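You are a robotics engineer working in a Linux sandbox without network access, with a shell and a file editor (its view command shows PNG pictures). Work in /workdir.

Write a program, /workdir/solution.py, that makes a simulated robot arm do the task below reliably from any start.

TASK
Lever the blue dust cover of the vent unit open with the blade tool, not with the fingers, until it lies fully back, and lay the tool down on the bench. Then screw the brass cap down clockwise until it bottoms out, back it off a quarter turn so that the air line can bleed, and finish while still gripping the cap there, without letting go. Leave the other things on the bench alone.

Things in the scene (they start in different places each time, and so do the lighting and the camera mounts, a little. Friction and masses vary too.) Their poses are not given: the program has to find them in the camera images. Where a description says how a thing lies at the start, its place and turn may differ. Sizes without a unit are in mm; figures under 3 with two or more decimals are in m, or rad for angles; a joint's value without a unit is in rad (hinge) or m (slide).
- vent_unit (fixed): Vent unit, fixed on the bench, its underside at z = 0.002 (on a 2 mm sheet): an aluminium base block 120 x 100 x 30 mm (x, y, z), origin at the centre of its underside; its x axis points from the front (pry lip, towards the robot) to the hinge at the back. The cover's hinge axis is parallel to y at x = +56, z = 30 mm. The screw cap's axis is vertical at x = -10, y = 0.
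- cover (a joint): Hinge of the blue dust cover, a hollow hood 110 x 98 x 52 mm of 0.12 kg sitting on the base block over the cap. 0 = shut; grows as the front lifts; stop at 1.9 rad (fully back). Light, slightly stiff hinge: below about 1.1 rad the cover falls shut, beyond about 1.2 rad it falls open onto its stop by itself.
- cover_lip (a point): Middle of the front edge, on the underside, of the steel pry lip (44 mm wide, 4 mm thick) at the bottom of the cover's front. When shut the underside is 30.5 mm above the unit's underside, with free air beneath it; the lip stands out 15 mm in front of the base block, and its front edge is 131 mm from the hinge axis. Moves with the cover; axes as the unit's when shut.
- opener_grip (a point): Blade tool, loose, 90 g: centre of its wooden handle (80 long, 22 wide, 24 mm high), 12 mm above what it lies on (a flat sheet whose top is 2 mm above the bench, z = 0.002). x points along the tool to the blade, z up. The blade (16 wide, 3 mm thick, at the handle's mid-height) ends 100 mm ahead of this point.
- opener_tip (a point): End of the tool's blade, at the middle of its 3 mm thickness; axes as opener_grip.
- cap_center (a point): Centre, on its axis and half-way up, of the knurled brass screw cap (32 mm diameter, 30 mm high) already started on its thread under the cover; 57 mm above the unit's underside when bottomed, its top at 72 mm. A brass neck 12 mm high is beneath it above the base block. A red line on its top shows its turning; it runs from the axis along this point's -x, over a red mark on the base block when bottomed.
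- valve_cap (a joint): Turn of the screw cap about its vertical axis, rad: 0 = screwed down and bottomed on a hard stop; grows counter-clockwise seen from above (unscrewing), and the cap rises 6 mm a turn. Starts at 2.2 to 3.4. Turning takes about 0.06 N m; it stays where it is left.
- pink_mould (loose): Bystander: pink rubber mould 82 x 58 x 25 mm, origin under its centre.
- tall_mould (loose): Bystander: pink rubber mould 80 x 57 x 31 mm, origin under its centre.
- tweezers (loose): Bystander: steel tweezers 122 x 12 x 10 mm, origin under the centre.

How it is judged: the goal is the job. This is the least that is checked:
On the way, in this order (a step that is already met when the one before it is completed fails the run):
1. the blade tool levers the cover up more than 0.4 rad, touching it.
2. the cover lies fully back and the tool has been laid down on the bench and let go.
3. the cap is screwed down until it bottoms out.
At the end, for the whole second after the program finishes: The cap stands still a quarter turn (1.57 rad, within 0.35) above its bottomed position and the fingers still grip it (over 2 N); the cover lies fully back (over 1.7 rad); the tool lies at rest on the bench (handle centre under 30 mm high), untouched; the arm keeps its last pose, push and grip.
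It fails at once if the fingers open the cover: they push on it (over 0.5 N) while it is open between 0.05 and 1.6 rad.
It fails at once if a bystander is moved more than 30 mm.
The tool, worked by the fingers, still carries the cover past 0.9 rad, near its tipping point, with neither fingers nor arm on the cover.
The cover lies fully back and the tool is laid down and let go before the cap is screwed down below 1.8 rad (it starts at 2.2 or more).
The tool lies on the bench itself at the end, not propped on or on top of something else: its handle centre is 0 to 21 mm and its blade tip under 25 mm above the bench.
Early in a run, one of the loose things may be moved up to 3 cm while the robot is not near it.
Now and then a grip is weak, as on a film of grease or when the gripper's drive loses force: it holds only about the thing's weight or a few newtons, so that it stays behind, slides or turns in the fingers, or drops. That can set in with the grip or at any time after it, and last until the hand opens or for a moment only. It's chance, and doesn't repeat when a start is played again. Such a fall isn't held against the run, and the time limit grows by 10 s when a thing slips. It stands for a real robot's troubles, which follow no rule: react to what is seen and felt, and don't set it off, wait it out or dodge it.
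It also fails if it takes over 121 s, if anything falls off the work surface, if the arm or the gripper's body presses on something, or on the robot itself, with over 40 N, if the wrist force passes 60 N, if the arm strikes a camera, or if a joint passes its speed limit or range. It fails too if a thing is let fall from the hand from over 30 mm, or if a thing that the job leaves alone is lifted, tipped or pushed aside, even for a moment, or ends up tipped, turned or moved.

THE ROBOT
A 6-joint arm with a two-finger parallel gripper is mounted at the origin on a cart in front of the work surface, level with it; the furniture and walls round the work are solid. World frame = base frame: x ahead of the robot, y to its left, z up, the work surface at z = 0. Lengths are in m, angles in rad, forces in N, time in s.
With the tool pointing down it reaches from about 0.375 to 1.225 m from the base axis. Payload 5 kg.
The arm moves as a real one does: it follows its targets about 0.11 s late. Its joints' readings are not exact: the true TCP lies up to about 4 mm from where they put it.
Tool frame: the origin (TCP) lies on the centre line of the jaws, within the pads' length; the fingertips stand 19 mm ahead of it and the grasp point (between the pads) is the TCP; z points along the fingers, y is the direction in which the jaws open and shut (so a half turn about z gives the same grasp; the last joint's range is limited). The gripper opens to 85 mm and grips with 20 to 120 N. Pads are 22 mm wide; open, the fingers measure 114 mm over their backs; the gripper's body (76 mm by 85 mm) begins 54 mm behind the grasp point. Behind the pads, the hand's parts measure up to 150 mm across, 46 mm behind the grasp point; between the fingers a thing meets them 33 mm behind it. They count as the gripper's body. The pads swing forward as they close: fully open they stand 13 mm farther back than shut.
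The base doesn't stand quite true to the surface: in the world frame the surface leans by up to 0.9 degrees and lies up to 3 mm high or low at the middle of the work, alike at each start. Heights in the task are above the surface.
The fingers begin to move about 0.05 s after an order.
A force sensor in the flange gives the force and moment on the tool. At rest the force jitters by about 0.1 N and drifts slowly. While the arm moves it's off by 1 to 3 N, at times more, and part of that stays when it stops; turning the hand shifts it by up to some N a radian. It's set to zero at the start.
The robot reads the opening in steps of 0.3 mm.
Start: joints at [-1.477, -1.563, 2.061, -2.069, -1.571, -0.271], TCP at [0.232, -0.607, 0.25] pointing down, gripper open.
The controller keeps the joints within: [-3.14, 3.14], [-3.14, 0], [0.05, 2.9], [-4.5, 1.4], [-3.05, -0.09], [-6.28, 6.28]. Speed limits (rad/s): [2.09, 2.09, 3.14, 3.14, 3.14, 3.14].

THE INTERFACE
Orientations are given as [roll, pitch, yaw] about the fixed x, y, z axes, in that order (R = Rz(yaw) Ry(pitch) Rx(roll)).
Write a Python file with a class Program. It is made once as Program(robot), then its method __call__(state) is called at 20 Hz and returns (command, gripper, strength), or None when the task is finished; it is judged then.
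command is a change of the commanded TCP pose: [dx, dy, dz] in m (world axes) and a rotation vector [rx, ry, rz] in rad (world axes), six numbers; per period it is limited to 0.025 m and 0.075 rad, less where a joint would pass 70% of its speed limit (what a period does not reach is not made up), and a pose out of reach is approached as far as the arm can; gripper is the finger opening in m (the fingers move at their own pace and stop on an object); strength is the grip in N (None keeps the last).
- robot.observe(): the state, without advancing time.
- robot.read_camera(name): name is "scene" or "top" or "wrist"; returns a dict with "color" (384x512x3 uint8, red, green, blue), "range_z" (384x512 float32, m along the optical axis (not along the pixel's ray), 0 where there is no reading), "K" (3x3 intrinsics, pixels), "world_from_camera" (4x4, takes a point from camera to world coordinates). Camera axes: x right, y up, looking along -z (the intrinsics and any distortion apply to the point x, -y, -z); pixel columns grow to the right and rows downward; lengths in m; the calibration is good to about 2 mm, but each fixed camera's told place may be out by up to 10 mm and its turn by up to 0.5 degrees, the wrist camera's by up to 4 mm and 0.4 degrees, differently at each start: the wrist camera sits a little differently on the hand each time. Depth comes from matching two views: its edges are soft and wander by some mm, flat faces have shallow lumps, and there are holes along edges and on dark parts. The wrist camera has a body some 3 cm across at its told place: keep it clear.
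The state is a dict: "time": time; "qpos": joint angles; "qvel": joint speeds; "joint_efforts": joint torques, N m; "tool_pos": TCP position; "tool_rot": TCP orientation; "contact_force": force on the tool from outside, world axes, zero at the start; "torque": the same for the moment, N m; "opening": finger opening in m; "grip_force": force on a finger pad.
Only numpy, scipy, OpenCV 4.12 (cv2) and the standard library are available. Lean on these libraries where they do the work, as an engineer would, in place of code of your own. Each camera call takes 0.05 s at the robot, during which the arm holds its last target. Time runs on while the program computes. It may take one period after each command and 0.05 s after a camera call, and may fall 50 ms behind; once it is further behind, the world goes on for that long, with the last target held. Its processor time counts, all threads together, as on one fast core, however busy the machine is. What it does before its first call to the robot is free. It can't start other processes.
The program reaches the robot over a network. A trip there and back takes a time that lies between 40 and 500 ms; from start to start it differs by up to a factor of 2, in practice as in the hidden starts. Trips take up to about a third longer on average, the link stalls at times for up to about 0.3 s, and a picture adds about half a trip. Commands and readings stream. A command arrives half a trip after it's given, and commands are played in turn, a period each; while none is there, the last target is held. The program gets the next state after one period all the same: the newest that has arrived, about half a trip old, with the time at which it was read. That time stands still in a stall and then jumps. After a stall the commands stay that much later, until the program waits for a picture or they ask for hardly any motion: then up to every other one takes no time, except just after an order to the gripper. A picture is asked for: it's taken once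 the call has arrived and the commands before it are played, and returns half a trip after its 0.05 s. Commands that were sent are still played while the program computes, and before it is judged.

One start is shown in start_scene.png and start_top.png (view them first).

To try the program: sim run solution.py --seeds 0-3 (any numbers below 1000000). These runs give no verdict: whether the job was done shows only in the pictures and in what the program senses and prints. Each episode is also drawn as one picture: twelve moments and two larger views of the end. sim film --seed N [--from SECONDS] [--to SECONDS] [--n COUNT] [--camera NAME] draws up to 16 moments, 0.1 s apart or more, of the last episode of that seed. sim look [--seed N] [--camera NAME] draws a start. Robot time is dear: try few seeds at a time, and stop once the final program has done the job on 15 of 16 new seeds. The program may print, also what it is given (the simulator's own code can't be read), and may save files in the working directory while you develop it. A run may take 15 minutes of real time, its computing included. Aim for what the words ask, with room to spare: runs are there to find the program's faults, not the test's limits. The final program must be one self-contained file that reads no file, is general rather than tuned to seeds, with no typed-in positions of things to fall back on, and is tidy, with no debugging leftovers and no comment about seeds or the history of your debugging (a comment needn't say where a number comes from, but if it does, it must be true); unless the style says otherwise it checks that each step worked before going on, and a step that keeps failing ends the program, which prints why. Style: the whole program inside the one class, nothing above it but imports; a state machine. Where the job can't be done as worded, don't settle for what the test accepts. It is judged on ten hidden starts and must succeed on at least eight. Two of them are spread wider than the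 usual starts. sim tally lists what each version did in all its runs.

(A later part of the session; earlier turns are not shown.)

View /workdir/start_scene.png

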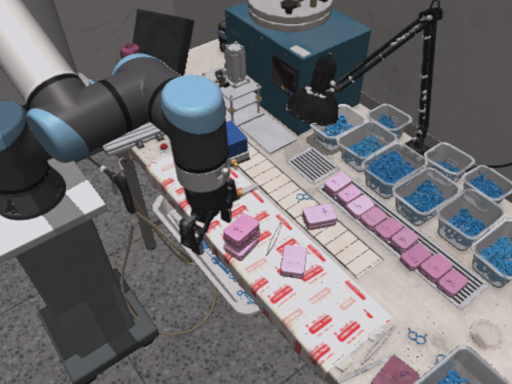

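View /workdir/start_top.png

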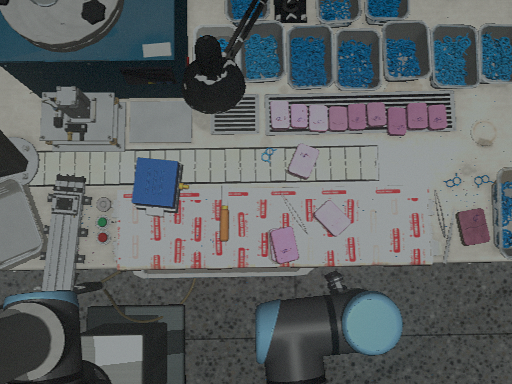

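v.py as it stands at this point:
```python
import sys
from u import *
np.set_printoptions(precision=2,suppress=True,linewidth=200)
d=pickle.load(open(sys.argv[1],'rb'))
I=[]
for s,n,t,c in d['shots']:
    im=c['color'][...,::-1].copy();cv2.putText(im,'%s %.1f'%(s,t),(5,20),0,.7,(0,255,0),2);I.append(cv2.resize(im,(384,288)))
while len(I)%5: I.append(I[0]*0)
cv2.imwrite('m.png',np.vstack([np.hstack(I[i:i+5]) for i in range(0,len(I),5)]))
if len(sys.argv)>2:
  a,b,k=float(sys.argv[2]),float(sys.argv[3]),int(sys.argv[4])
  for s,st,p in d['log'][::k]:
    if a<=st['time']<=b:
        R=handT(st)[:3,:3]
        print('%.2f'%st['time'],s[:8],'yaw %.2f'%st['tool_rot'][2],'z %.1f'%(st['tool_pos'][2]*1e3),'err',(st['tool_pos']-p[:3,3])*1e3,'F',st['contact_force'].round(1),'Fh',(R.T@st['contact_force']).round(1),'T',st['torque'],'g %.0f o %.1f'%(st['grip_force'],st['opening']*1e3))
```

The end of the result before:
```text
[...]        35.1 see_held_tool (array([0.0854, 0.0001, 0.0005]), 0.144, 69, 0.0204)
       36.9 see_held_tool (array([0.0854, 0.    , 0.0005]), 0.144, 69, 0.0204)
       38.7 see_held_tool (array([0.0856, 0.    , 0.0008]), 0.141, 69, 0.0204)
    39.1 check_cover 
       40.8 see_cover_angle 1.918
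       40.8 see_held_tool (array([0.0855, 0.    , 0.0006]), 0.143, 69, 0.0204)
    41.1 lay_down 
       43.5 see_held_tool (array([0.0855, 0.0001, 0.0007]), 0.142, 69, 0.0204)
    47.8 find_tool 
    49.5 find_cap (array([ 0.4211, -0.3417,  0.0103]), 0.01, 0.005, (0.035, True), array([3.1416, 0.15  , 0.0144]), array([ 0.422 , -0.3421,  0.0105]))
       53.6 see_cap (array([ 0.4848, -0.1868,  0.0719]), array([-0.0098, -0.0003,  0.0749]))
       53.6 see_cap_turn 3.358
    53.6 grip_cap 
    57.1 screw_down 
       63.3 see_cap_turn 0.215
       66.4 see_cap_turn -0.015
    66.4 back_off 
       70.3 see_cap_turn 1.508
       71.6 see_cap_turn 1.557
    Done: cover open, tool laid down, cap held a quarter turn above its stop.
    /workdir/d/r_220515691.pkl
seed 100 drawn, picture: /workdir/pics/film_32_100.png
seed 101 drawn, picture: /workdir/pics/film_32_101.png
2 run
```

```bash
cd /workdir; python3 v.py d/r_220546465.pkl 22.5 31.3 3 | cut -c1-165; echo; python3 v.py d/r_220112723.pkl 10.6 14 3 | cut -c1-165; sim film --seed 100 --from 22.5 --to 31 --n 12
```

```text
22.53 grasp_to yaw 0.10 z 31.0 err [-0.04  0.07 -4.03] F [2.6 4.5 0.5] Fh [ 2.9 -4.3  1. ] T [-0.08  1.13  0.01] g 68 o 20.4
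22.68 grasp_to yaw 0.10 z 34.3 err [-0.01  0.02 -0.77] F [3.  3.7 1.2] Fh [ 3.5 -3.4  0.6] T [-0.07  1.12  0.02] g 68 o 20.4
23.34 lay_down yaw 0.10 z 35.0 err [-0.04  0.07 -8.34] F [2.4 4.4 0.7] Fh [ 2.8 -4.1  0.7] T [-0.08  1.13  0.01] g 68 o 20.4
23.49 lay_down yaw 0.10 z 35.0 err [ -0.04   0.07 -33.12] F [2.7 3.8 1. ] Fh [ 3.1 -3.5  0.6] T [-0.07  1.13  0.01] g 68 o 20.4
23.64 lay_down yaw 0.10 z 35.3 err [ -0.08   0.11 -66.8 ] F [ 2.7  3.6 -0.2] Fh [ 2.6 -3.3  1.6] T [-0.08  1.18  0.01] g 68 o 20.4
23.79 lay_down yaw 0.09 z 43.1 err [ -0.16   0.2  -78.21] F [ 3.1  4.6 -0.2] Fh [ 3.  -4.3  1.8] T [-0.08  1.22  0.02] g 68 o 20.4
23.94 lay_down yaw 0.09 z 66.4 err [ -0.17   1.05 -58.57] F [ 2.3  5.5 -2.2] Fh [ 1.4 -5.2  3.3] T [-0.08  1.2   0.02] g 68 o 20.4
24.07 lay_down yaw 0.10 z 93.5 err [ -0.84  14.95 -31.46] F [ 3.6  4.2 -0.1] Fh [ 3.5 -3.8  2. ] T [-0.08  1.07  0.01] g 68 o 20.4
24.23 lay_down yaw 0.10 z 118.3 err [-2.58 44.22 -6.7 ] F [2.3 3.5 2.7] Fh [ 3.6 -3.3 -1.1] T [-0.06  1.06  0.02] g 68 o 20.4
24.35 lay_down yaw 0.10 z 124.1 err [-3.86 63.7  -0.9 ] F [2.7 4.5 1.2] Fh [ 3.3 -4.2  0.4] T [0.03 1.09 0.07] g 68 o 20.4
24.53 lay_down yaw 0.09 z 124.9 err [-3.32 54.66  0.35] F [2.7 3.8 1.3] Fh [ 3.3 -3.5  0.3] T [0.11 1.02 0.11] g 13 o 21.8
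24.68 lay_down yaw 0.09 z 124.9 err [-1.95 32.5   7.63] F [2.9 4.7 0.7] Fh [ 3.2 -4.4  1.1] T [0.01 1.18 0.06] g 73 o 20.1
24.83 lay_down yaw 0.09 z 125.0 err [-0.61 10.3  23.5 ] F [2.8 3.7 1. ] Fh [ 3.2 -3.4  0.6] T [-0.22  1.19 -0.07] g 73 o 20.1
24.98 lay_down yaw 0.08 z 124.7 err [-0.11  0.99 45.82] F [2.7 4.2 1.5] Fh [ 3.4 -4.   0.2] T [-0.13  1.18 -0.02] g 73 o 20.1
25.14 lay_down yaw 0.08 z 119.7 err [ 0.01 -0.02 59.52] F [2.8 4.7 2.6] Fh [ 4.  -4.4 -0.7] T [-0.07  1.16  0.02] g 73 o 20.1
25.28 lay_down yaw 0.08 z 107.5 err [ 0.05 -0.1  57.36] F [2.8 3.7 2.1] Fh [ 3.7 -3.5 -0.2] T [-0.07  1.15  0.02] g 73 o 20.1
25.44 lay_down yaw 0.08 z 85.8 err [ 0.04 -0.09 37.63] F [1.9 5.1 0.9] Fh [ 2.5 -4.9  0.4] T [-0.07  1.22  0.02] g 73 o 20.1
25.59 lay_down yaw 0.08 z 65.5 err [-0.07  0.08 17.35] F [2.9 4.5 1.7] Fh [ 3.6 -4.2  0.2] T [-0.07  1.25  0.02] g 73 o 20.1
25.74 lay_down yaw 0.08 z 52.9 err [-0.1   0.15  4.71] F [2.6 4.3 0.5] Fh [ 2.8 -4.   1. ] T [-0.09  1.25  0.01] g 73 o 20.1
25.89 lay_down yaw 0.08 z 48.4 err [-0.11  0.16  0.43] F [2.5 4.1 1.3] Fh [ 3.1 -3.9  0.3] T [-0.07  1.22  0.02] g 73 o 20.1
26.62 lay_down yaw 0.08 z 48.1 err [-0.12 -0.01  2.59] F [2.4 4.1 1.7] Fh [ 3.2 -3.8 -0. ] T [-0.07  1.2   0.02] g 73 o 20.1
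26.77 lay_down yaw 0.08 z 48.1 err [-0.28 -0.18  7.76] F [2.6 4.3 1.6] Fh [ 3.4 -4.   0.2] T [-0.07  1.21  0.02] g 73 o 20.1
26.93 lay_down yaw 0.08 z 47.6 err [-0.32 -0.31 10.83] F [2.7 4.2 1.8] Fh [ 3.5 -3.9  0. ] T [-0.07  1.19  0.02] g 73 o 20.1
27.06 lay_down yaw 0.08 z 45.4 err [-0.22 -0.28  9.22] F [2.8 4.5 2. ] Fh [ 3.8 -4.3 -0.1] T [-0.08  1.2   0.02] g 73 o 20.1
27.15 lay_down yaw 0.08 z 42.5 err [-0.15 -0.19  6.35] F [2.6 3.6 1.3] Fh [ 3.1 -3.3  0.5] T [-0.08  1.26  0.02] g 73 o 20.1
27.37 lay_down yaw 0.08 z 36.8 err [-0.13  0.1   0.69] F [1.9 4.3 1.7] Fh [ 2.8 -4.2 -0.1] T [-0.08  1.37  0.02] g 73 o 20.1
27.51 lay_down yaw 0.08 z 36.1 err [-0.07  0.08  0.59] F [2.3 3.9 1.5] Fh [ 3.1 -3.7  0.2] T [-0.08  1.34  0.02] g 73 o 20.1
27.68 lay_down yaw 0.08 z 36.1 err [0.03 0.07 2.46] F [2.2 3.6 1.7] Fh [ 3.  -3.4  0. ] T [-0.09  1.33  0.02] g 73 o 20.1
27.82 lay_down yaw 0.08 z 36.0 err [0.07 0.08 4.35] F [2.4 3.9 2.1] Fh [ 3.4 -3.7 -0.3] T [-0.08  1.34  0.02] g 73 o 20.1
27.94 lay_down yaw 0.08 z 35.6 err [0.07 0.06 4.57] F [2.2 4.  1.9] Fh [ 3.2 -3.8 -0.2] T [-0.09  1.32  0.02] g 73 o 20.1
28.12 lay_down yaw 0.08 z 33.7 err [0.   0.05 2.64] F [1.9 3.6 2.2] Fh [ 3.1 -3.4 -0.6] T [-0.1   1.33  0.01] g 73 o 20.1
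28.27 lay_down yaw 0.08 z 31.7 err [-0.04  0.08  0.69] F [2.2 3.7 2.1] Fh [ 3.2 -3.5 -0.3] T [-0.08  1.34  0.01] g 73 o 20.1
28.41 lay_down yaw 0.08 z 31.1 err [-0.05  0.08  0.76] F [2.3 4.1 1.9] Fh [ 3.2 -3.9 -0.1] T [-0.09  1.34  0.01] g 73 o 20.1
28.56 lay_down yaw 0.08 z 31.0 err [-0.03  0.07  0.68] F [2.1 3.9 2. ] Fh [ 3.1 -3.7 -0.2] T [-0.09  1.33  0.02] g 73 o 20.1
28.72 lay_down yaw 0.08 z 31.0 err [-0.03  0.08  0.67] F [2.4 3.6 2.1] Fh [ 3.5 -3.4 -0.2] T [-0.09  1.33  0.02] g 73 o 20.1
28.85 lay_down yaw 0.08 z 30.4 err [-0.04  0.06  0.9 ] F [2.2 3.7 2.1] Fh [ 3.3 -3.5 -0.3] T [-0.09  1.34  0.02] g 73 o 20.1
28.99 lay_down yaw 0.08 z 30.2 err [-0.05  0.07  0.68] F [2.1 3.8 2. ] Fh [ 3.1 -3.7 -0.3] T [-0.09  1.33  0.02] g 73 o 20.1
29.15 lay_down yaw 0.08 z 30.2 err [-0.04  0.07  0.67] F [2.8 3.9 2. ] Fh [ 3.7 -3.7  0.1] T [-0.08  1.33  0.01] g 73 o 20.1
29.31 lay_down yaw 0.08 z 29.8 err [-0.03  0.06  0.97] F [2.2 4.1 1.5] Fh [ 3.  -3.9  0.2] T [-0.08  1.34  0.02] g 73 o 20.1
29.45 lay_down yaw 0.08 z 29.5 err [-0.04  0.07  0.68] F [2.4 4.1 1.6] Fh [ 3.1 -3.9  0.2] T [-0.09  1.34  0.01] g 73 o 20.1
29.62 lay_down yaw 0.08 z 29.5 err [-0.04  0.07  0.67] F [2.3 3.5 1.4] Fh [ 2.9 -3.3  0.4] T [-0.08  1.34  0.02] g 73 o 20.1
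29.77 lay_down yaw 0.08 z 29.0 err [-0.04  0.06  0.94] F [2.5 4.  1.6] Fh [ 3.2 -3.7  0.3] T [-0.07  1.34  0.02] g 73 o 20.1
29.92 lay_down yaw 0.08 z 28.7 err [-0.04  0.07  0.68] F [2.3 4.  1.6] Fh [ 3.1 -3.8  0.2] T [-0.09  1.34  0.02] g 73 o 20.1
30.07 lay_down yaw 0.08 z 28.7 err [-0.04  0.06  0.68] F [2.4 3.8 1.8] Fh [ 3.3 -3.6  0.1] T [-0.08  1.33  0.02] g 73 o 20.1
30.22 lay_down yaw 0.08 z 28.4 err [-0.03  0.06  1.06] F [2.1 4.  1.7] Fh [ 2.9 -3.9 -0. ] T [-0.07  1.25  0.03] g 73 o 20.1
30.37 lay_down yaw 0.08 z 28.1 err [ 0.02 -0.02  0.81] F [2.1 4.4 4.1] Fh [ 4.3 -4.2 -2. ] T [0.02 0.97 0.08] g 73 o 20.1
30.48 lay_down yaw 0.08 z 28.1 err [ 0.03 -0.02  0.8 ] F [2.  4.2 3.9] Fh [ 4.1 -4.  -1.9] T [0.02 0.97 0.08] g 73 o 20.1
30.67 lay_down yaw 0.08 z 27.7 err [ 0.09 -0.11  0.42] F [2.  4.4 6.1] Fh [ 5.4 -4.2 -3.7] T [0.09 0.5  0.1 ] g 73 o 20.1
30.82 lay_down yaw 0.08 z 27.6 err [ 0.15 -0.18  0.29] F [1.8 4.5 7.5] Fh [ 6.  -4.4 -5. ] T [0.16 0.34 0.15] g 73 o 20.1
30.95 lay_down yaw 0.08 z 27.6 err [ 0.15 -0.19  0.28] F [1.3 4.5 7.6] Fh [ 5.7 -4.4 -5.3] T [0.17 0.35 0.15] g 73 o 20.1
31.09 lay_down yaw 0.08 z 27.6 err [ 0.15 -0.2   0.29] F [0.9 4.5 7.4] Fh [ 5.3 -4.4 -5.4] T [0.17 0.35 0.16] g 73 o 20.1
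31.24 find_too yaw 0.08 z 27.3 err [ 0.01 -0.   -3.45] F [2.7 4.  2.9] Fh [ 4.1 -3.7 -0.7] T [-0.06  1.13  0.02] g 0 o 35.9

10.97 insert_b yaw -0.43 z 32.4 err [-0.03  0.06 -3.34] F [-0.1 -2.1 -1.6] Fh [0.3 2.  1.8] T [0.24 0.6  0.05] g 68 o 20.4
11.15 insert_b yaw -0.43 z 32.4 err [ -0.04   0.06 -20.54] F [ 0.2 -2.2 -1.6] Fh [0.6 1.9 1.9] T [0.23 0.6  0.05] g 74 o 20.1
11.31 insert_b yaw -0.43 z 33.5 err [ -0.08   0.12 -51.31] F [-0.3 -2.9 -2.7] Fh [0.1 2.8 2.9] T [0.24 0.62 0.05] g 74 o 20.1
11.46 insert_b yaw -0.43 z 44.0 err [ -0.15   0.2  -67.94] F [-1.7 -1.6 -3.5] Fh [-1.8  2.1  3.1] T [0.25 0.63 0.05] g 74 o 20.1
11.57 insert_b yaw -0.43 z 62.0 err [ -0.11   0.12 -62.14] F [-0.2 -1.5 -2.3] Fh [-0.3  1.5  2.3] T [0.26 0.64 0.04] g 74 o 20.1
11.73 insert_b yaw -0.43 z 95.2 err [  1.4   -2.84 -29.81] F [-0.7 -2.1 -1.3] Fh [-0.1  2.2  1.3] T [0.21 0.55 0.04] g 74 o 20.1
11.88 insert_b yaw -0.43 z 116.8 err [  8.16 -16.63  -8.15] F [ 0.4 -2.5 -1.1] Fh [1.  2.1 1.4] T [0.21 0.55 0.04] g 74 o 20.1
12.05 insert_b yaw -0.43 z 124.5 err [ 20.21 -41.35  -0.47] F [-0.7 -3.3 -1.5] Fh [0.3 3.3 1.7] T [0.16 0.56 0.03] g 74 o 20.1
12.19 insert_b yaw -0.42 z 124.8 err [ 31.89 -65.45  -0.17] F [ 0.2 -3.6 -2.6] Fh [0.9 3.2 2.9] T [0.12 0.54 0.03] g 74 o 20.1
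12.36 insert_b yaw -0.41 z 124.7 err [ 36.85 -75.4   -0.28] F [-0.7 -2.6 -1.9] Fh [-0.   2.7  1.9] T [0.05 0.39 0.05] g 74 o 20.1
12.51 insert_b yaw -0.38 z 124.7 err [ 38.12 -77.62  -0.31] F [ 0.4 -3.  -1.7] Fh [1.3 2.6 1.9] T [0.05 0.2  0.06] g 74 o 20.1
12.62 insert_b yaw -0.36 z 124.7 err [ 38.79 -78.82  -0.29] F [-1.3 -2.   0. ] Fh [-0.5  2.3 -0. ] T [0.   0.03 0.07] g 74 o 20.1
12.81 insert_b yaw -0.33 z 124.7 err [ 26.74 -54.08  -0.3 ] F [ 1.8 -3.7 -0.9] Fh [3.  3.  0.6] T [-0.07 -0.23  0.07] g 74 o 20.1
12.95 insert_b yaw -0.31 z 125.0 err [ 14.8  -29.49   0.55] F [-0.1 -2.5 -1.8] Fh [1.  2.4 1.6] T [-0.04 -0.42  0.05] g 74 o 20.1
13.08 insert_b yaw -0.29 z 124.9 err [  5.59 -11.04   8.07] F [ 0.6 -2.4  0.4] Fh [ 1.1  2.1 -0.7] T [-0.06 -0.55  0.05] g 74 o 20.1
13.24 insert_b yaw -0.28 z 124.9 err [ 0.75 -1.32 20.9 ] F [ 1.5 -2.3 -0.4] Fh [ 2.1  1.8 -0.2] T [-0.1  -0.6   0.05] g 74 o 20.1
13.40 insert_b yaw -0.28 z 121.2 err [ 0.15 -0.14 21.86] F [ 1.5 -3.7  0.1] Fh [ 2.3  3.1 -0.9] T [-0.17 -0.62  0.08] g 74 o 20.1
13.56 insert_b yaw -0.28 z 109.6 err [ 0.04 -0.02 10.22] F [ 0.7 -3.8 -1.3] Fh [2.1 3.4 0.7] T [-0.2  -0.65  0.08] g 74 o 20.1
13.71 insert_b yaw -0.28 z 101.1 err [-0.12  0.14  1.77] F [ 1.2 -3.1 -1. ] Fh [2.3 2.7 0.4] T [-0.19 -0.67  0.07] g 74 o 20.1
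picture: /workdir/pics/part_3_100.png
```

```bash
cd /workdir; md5sum solution.py; sim run solution.py --seeds 200-203 | grep -v drawn; sim run solution.py --seeds 204-207 | grep -v drawn
```

```text
8b2063e445d285cb9fd0ce16674d7979  solution.py
seed 200: ran (57.56 s)
  peaks (forces smoothed over 0.04 s; joint_speed as a share of its limit): {'wrist_N': 10.47, 'joint_speed': 0.38}
  printed:
    Done: cover open, tool laid down, cap held a quarter turn above its stop.
seed 201: ran (61.83 s)
  peaks (forces smoothed over 0.04 s; joint_speed as a share of its limit): {'wrist_N': 16.39, 'joint_speed': 0.36}
  printed:
    Done: cover open, tool laid down, cap held a quarter turn above its stop.
seed 202: ran (62.95 s)
  peaks (forces smoothed over 0.04 s; joint_speed as a share of its limit): {'wrist_N': 13.95, 'joint_speed': 0.38}
  printed:
    Done: cover open, tool laid down, cap held a quarter turn above its stop.
seed 203: ran (65.13 s)
  peaks (forces smoothed over 0.04 s; joint_speed as a share of its limit): {'wrist_N': 12.95, 'joint_speed': 0.38}
  printed:
    Done: cover open, tool laid down, cap held a quarter turn above its stop.
4 run
seed 204: ran (59.83 s)
  peaks (forces smoothed over 0.04 s; joint_speed as a share of its limit): {'wrist_N': 11.43, 'joint_speed': 0.39}
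  printed:
    Done: cover open, tool laid down, cap held a quarter turn above its stop.
seed 205: ran (59.75 s)
  peaks (forces smoothed over 0.04 s; joint_speed as a share of its limit): {'wrist_N': 11.83, 'joint_speed': 0.38}
  printed:
    Done: cover open, tool laid down, cap held a quarter turn above its stop.
seed 206: ran (65.15 s)
  peaks (forces smoothed over 0.04 s; joint_speed as a share of its limit): {'wrist_N': 12.54, 'joint_speed': 0.37}
  printed:
    Done: cover open, tool laid down, cap held a quarter turn above its stop.
seed 207: ran (62.17 s)
  peaks (forces smoothed over 0.04 s; joint_speed as a share of its limit): {'wrist_N': 15.27, 'joint_speed': 0.35}
  printed:
    Done: cover open, tool laid down, cap held a quarter turn above its stop.
4 run
```

```bash
cd /workdir; sim run solution.py --seeds 208-211 | grep -v drawn; sim run solution.py --seeds 212-215 | grep -v drawn; python3 - <<'E'
import cv2,glob,numpy as np,subprocess
T=[];W=[]
for s in range(200,216):
    f=cv2.imread(glob.glob(f'pics/film_*_{s}.png')[-1]);h=f.shape[0]
    o=subprocess.run(['sim','look','--seed',str(s),'--camera','top'],capture_output=True,text=True).stdout.split()[-1]
    a=cv2.resize(cv2.imread(o),(600,450));b=f[h-450:,600:]
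    w=cv2.resize(f[h-450:,:600][150:,150:450],(200,200))
    T.append(np.hstack([a[120:320,130:430],b[120:320,130:430],w]))
cv2.imwrite('m.png',np.vstack([np.hstack(T[i:i+2]) for i in range(0,16,2)]))
E
```

View /workdir/m.png

```text
seed 208: ran (67.52 s)
  peaks (forces smoothed over 0.04 s; joint_speed as a share of its limit): {'wrist_N': 17.44, 'joint_speed': 0.39}
  printed:
    12.5 s, grasp_tool: the tool slipped on lifting
    Done: cover open, tool laid down, cap held a quarter turn above its stop.
seed 209: ran (58.43 s)
  peaks (forces smoothed over 0.04 s; joint_speed as a share of its limit): {'wrist_N': 10.02, 'joint_speed': 0.39}
  printed:
    Done: cover open, tool laid down, cap held a quarter turn above its stop.
seed 210: ran (66.68 s)
  peaks (forces smoothed over 0.04 s; joint_speed as a share of its limit): {'wrist_N': 14.42, 'joint_speed': 0.38}
  printed:
    12.3 s, grasp_tool: the tool slipped on lifting
    Done: cover open, tool laid down, cap held a quarter turn above its stop.
seed 211: ran (64.93 s)
  peaks (forces smoothed over 0.04 s; joint_speed as a share of its limit): {'wrist_N': 11.88, 'joint_speed': 0.37}
  printed:
    Done: cover open, tool laid down, cap held a quarter turn above its stop.
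4 run
seed 212: ran (60.83 s)
  peaks (forces smoothed over 0.04 s; joint_speed as a share of its limit): {'wrist_N': 16.24, 'joint_speed': 0.38}
  printed:
    Done: cover open, tool laid down, cap held a quarter turn above its stop.
seed 213: ran (61.18 s)
  peaks (forces smoothed over 0.04 s; joint_speed as a share of its limit): {'wrist_N': 18.83, 'joint_speed': 0.38}
  printed:
    Done: cover open, tool laid down, cap held a quarter turn above its stop.
seed 214: ran (63.37 s)
  peaks (forces smoothed over 0.04 s; joint_speed as a share of its limit): {'wrist_N': 21.7, 'joint_speed': 0.38}
  printed:
    Done: cover open, tool laid down, cap held a quarter turn above its stop.
seed 215: ran (59.39 s)
  peaks (forces smoothed over 0.04 s; joint_speed as a share of its limit): {'wrist_N': 19.04, 'joint_speed': 0.38}
  printed:
    Done: cover open, tool laid down, cap held a quarter turn above its stop.
4 run
```

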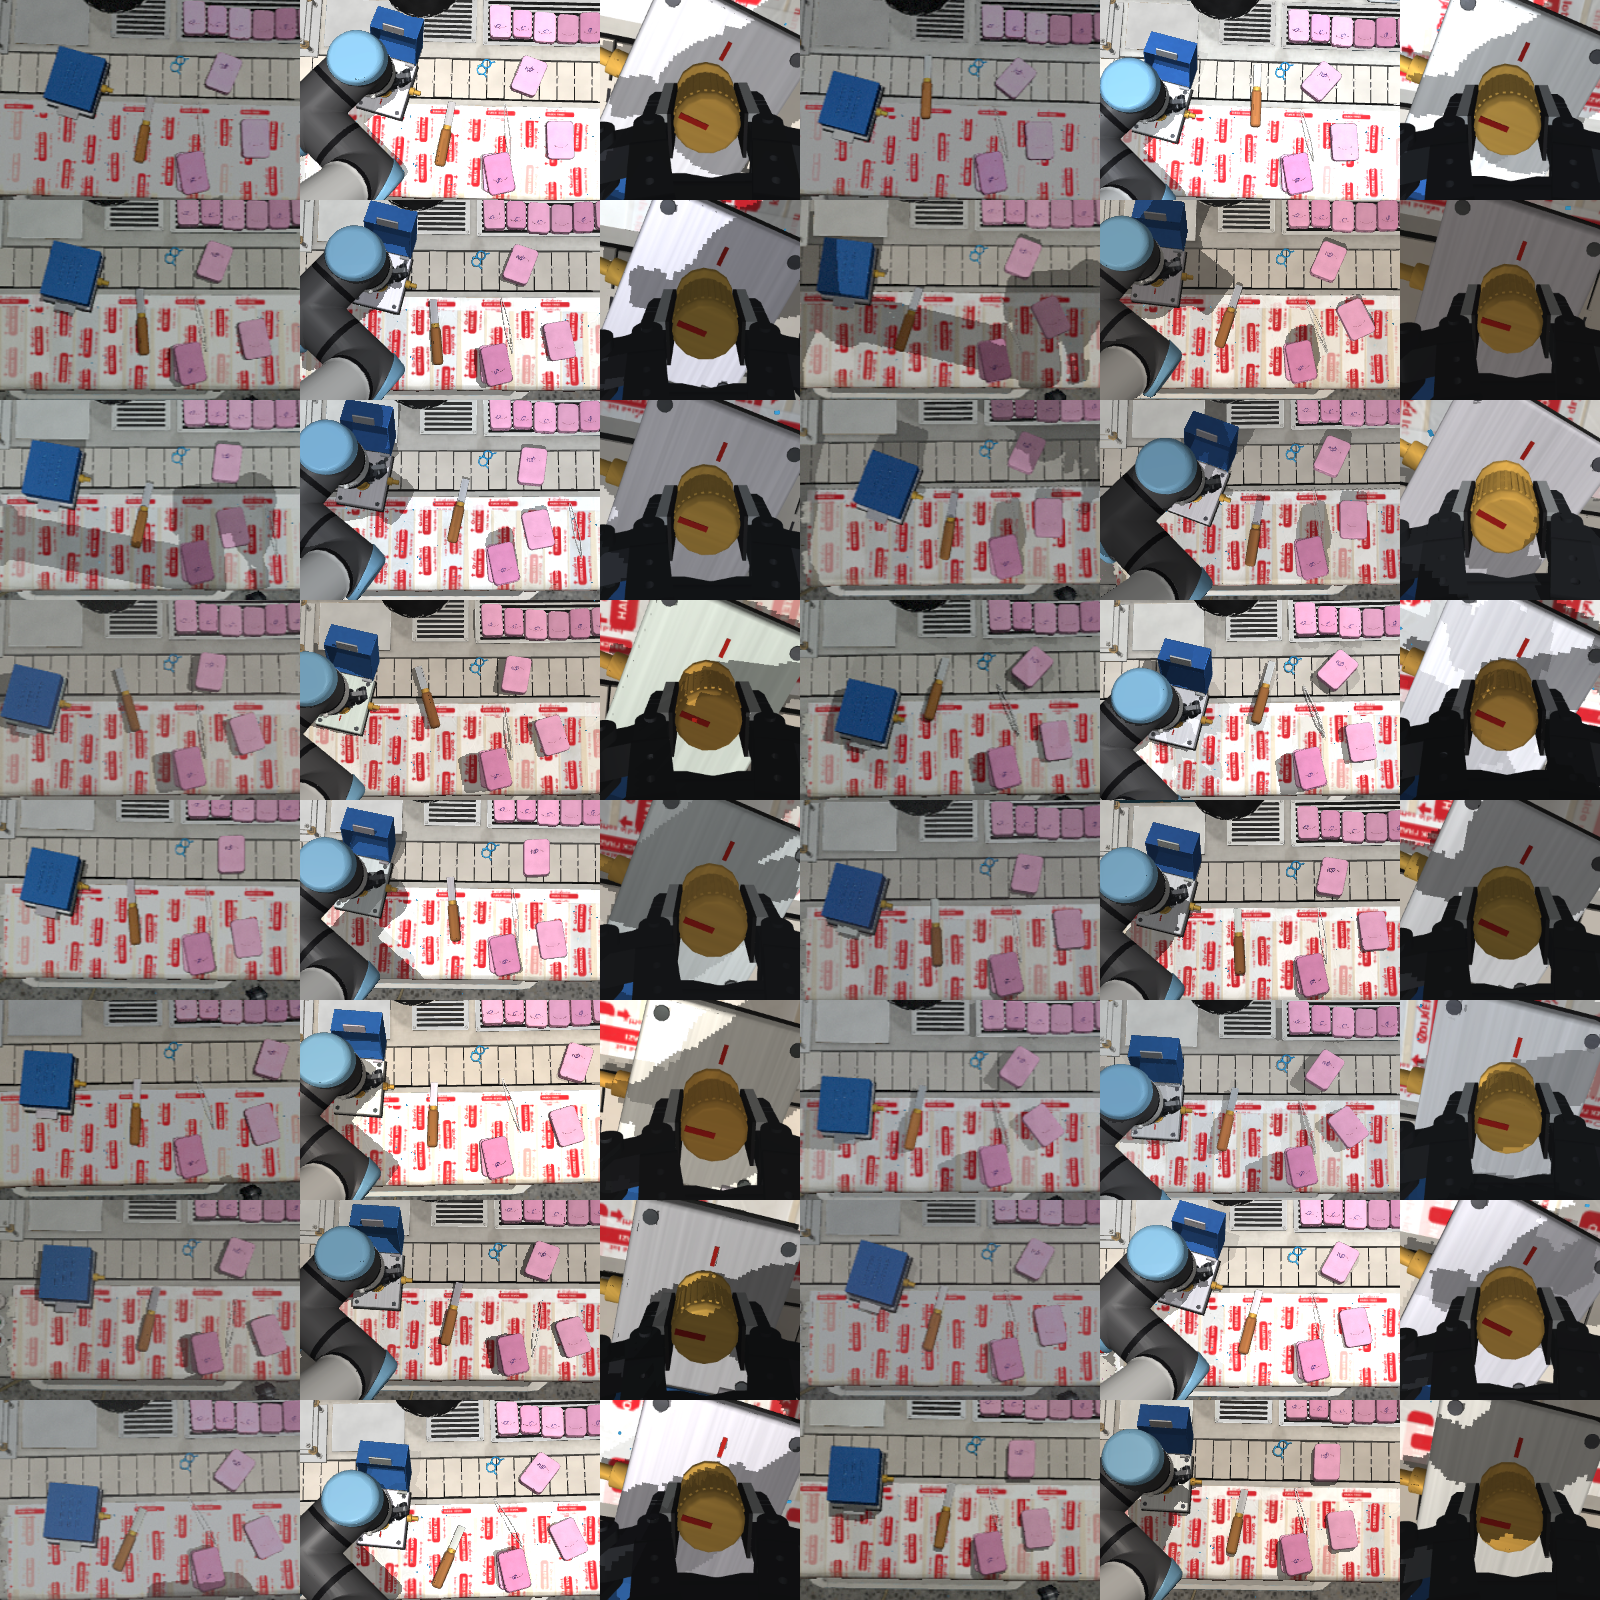

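```bash
cd /workdir; sim tally; md5sum solution.py; grep -n -i -e seed -e debug -e 'open(.*[\"'"'"']' solution.py; rm -rf d a.py dbg.py ed.py fk.py inj*.py mc.py mk.py off.py probe.py u.py v.py plan.txt o.txt m.png m2.png __pycache__; ls
```

```text
versions 1-2: 4 runs
version 3, dbg.py: 1 runs, on seeds 2; peak wrist force 60 N, highest fall 0 mm, largest shift of a thing to be left alone 0 mm
version 4, dbg.py: 3 runs, on seeds 3-5; peak wrist force 15 N, highest fall 0 mm, largest shift of a thing to be left alone 0 mm
version 5, dbg.py: 4 runs, on seeds 6-9; peak wrist force 20 N, highest fall 80 mm, largest shift of a thing to be left alone 0 mm
version 6, dbg.py: 2 runs, on seeds 8-9; peak wrist force 60 N, highest fall 0 mm, largest shift of a thing to be left alone 0 mm
version 7, dbg.py: 1 runs, on seeds 9; peak wrist force 19 N, highest fall 0 mm, largest shift of a thing to be left alone 0 mm
version 8, dbg.py: 3 runs, on seeds 10-12; peak wrist force 28 N, highest fall 77 mm, largest shift of a thing to be left alone 0 mm
version 9, dbg.py: 6 runs, on seeds 20-25; peak wrist force 23 N, highest fall 0 mm, largest shift of a thing to be left alone 0 mm
version 10, dbg.py: 1 runs, on seeds 24; peak wrist force 16 N, highest fall 1 mm, largest shift of a thing to be left alone 0 mm
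version 11, solution.py: 4 runs, on seeds 100-103; peak wrist force 19 N, highest fall 0 mm, largest shift of a thing to be left alone 0 mm
version 12, dbg.py: 1 runs, on seeds 100; peak wrist force 3 N, highest fall 0 mm, largest shift of a thing to be left alone 0 mm
version 13, dbg.py: 2 runs, on seeds 100-101; peak wrist force 22 N, highest fall 0 mm, largest shift of a thing to be left alone 0 mm
version 14, solution.py as it stands: 16 runs, on seeds 200-215; peak wrist force 22 N, highest fall 0 mm, largest shift of a thing to be left alone 0 mm
8b2063e445d285cb9fd0ce16674d7979  solution.py
pics
solution.py
start_scene.png
start_top.png
```

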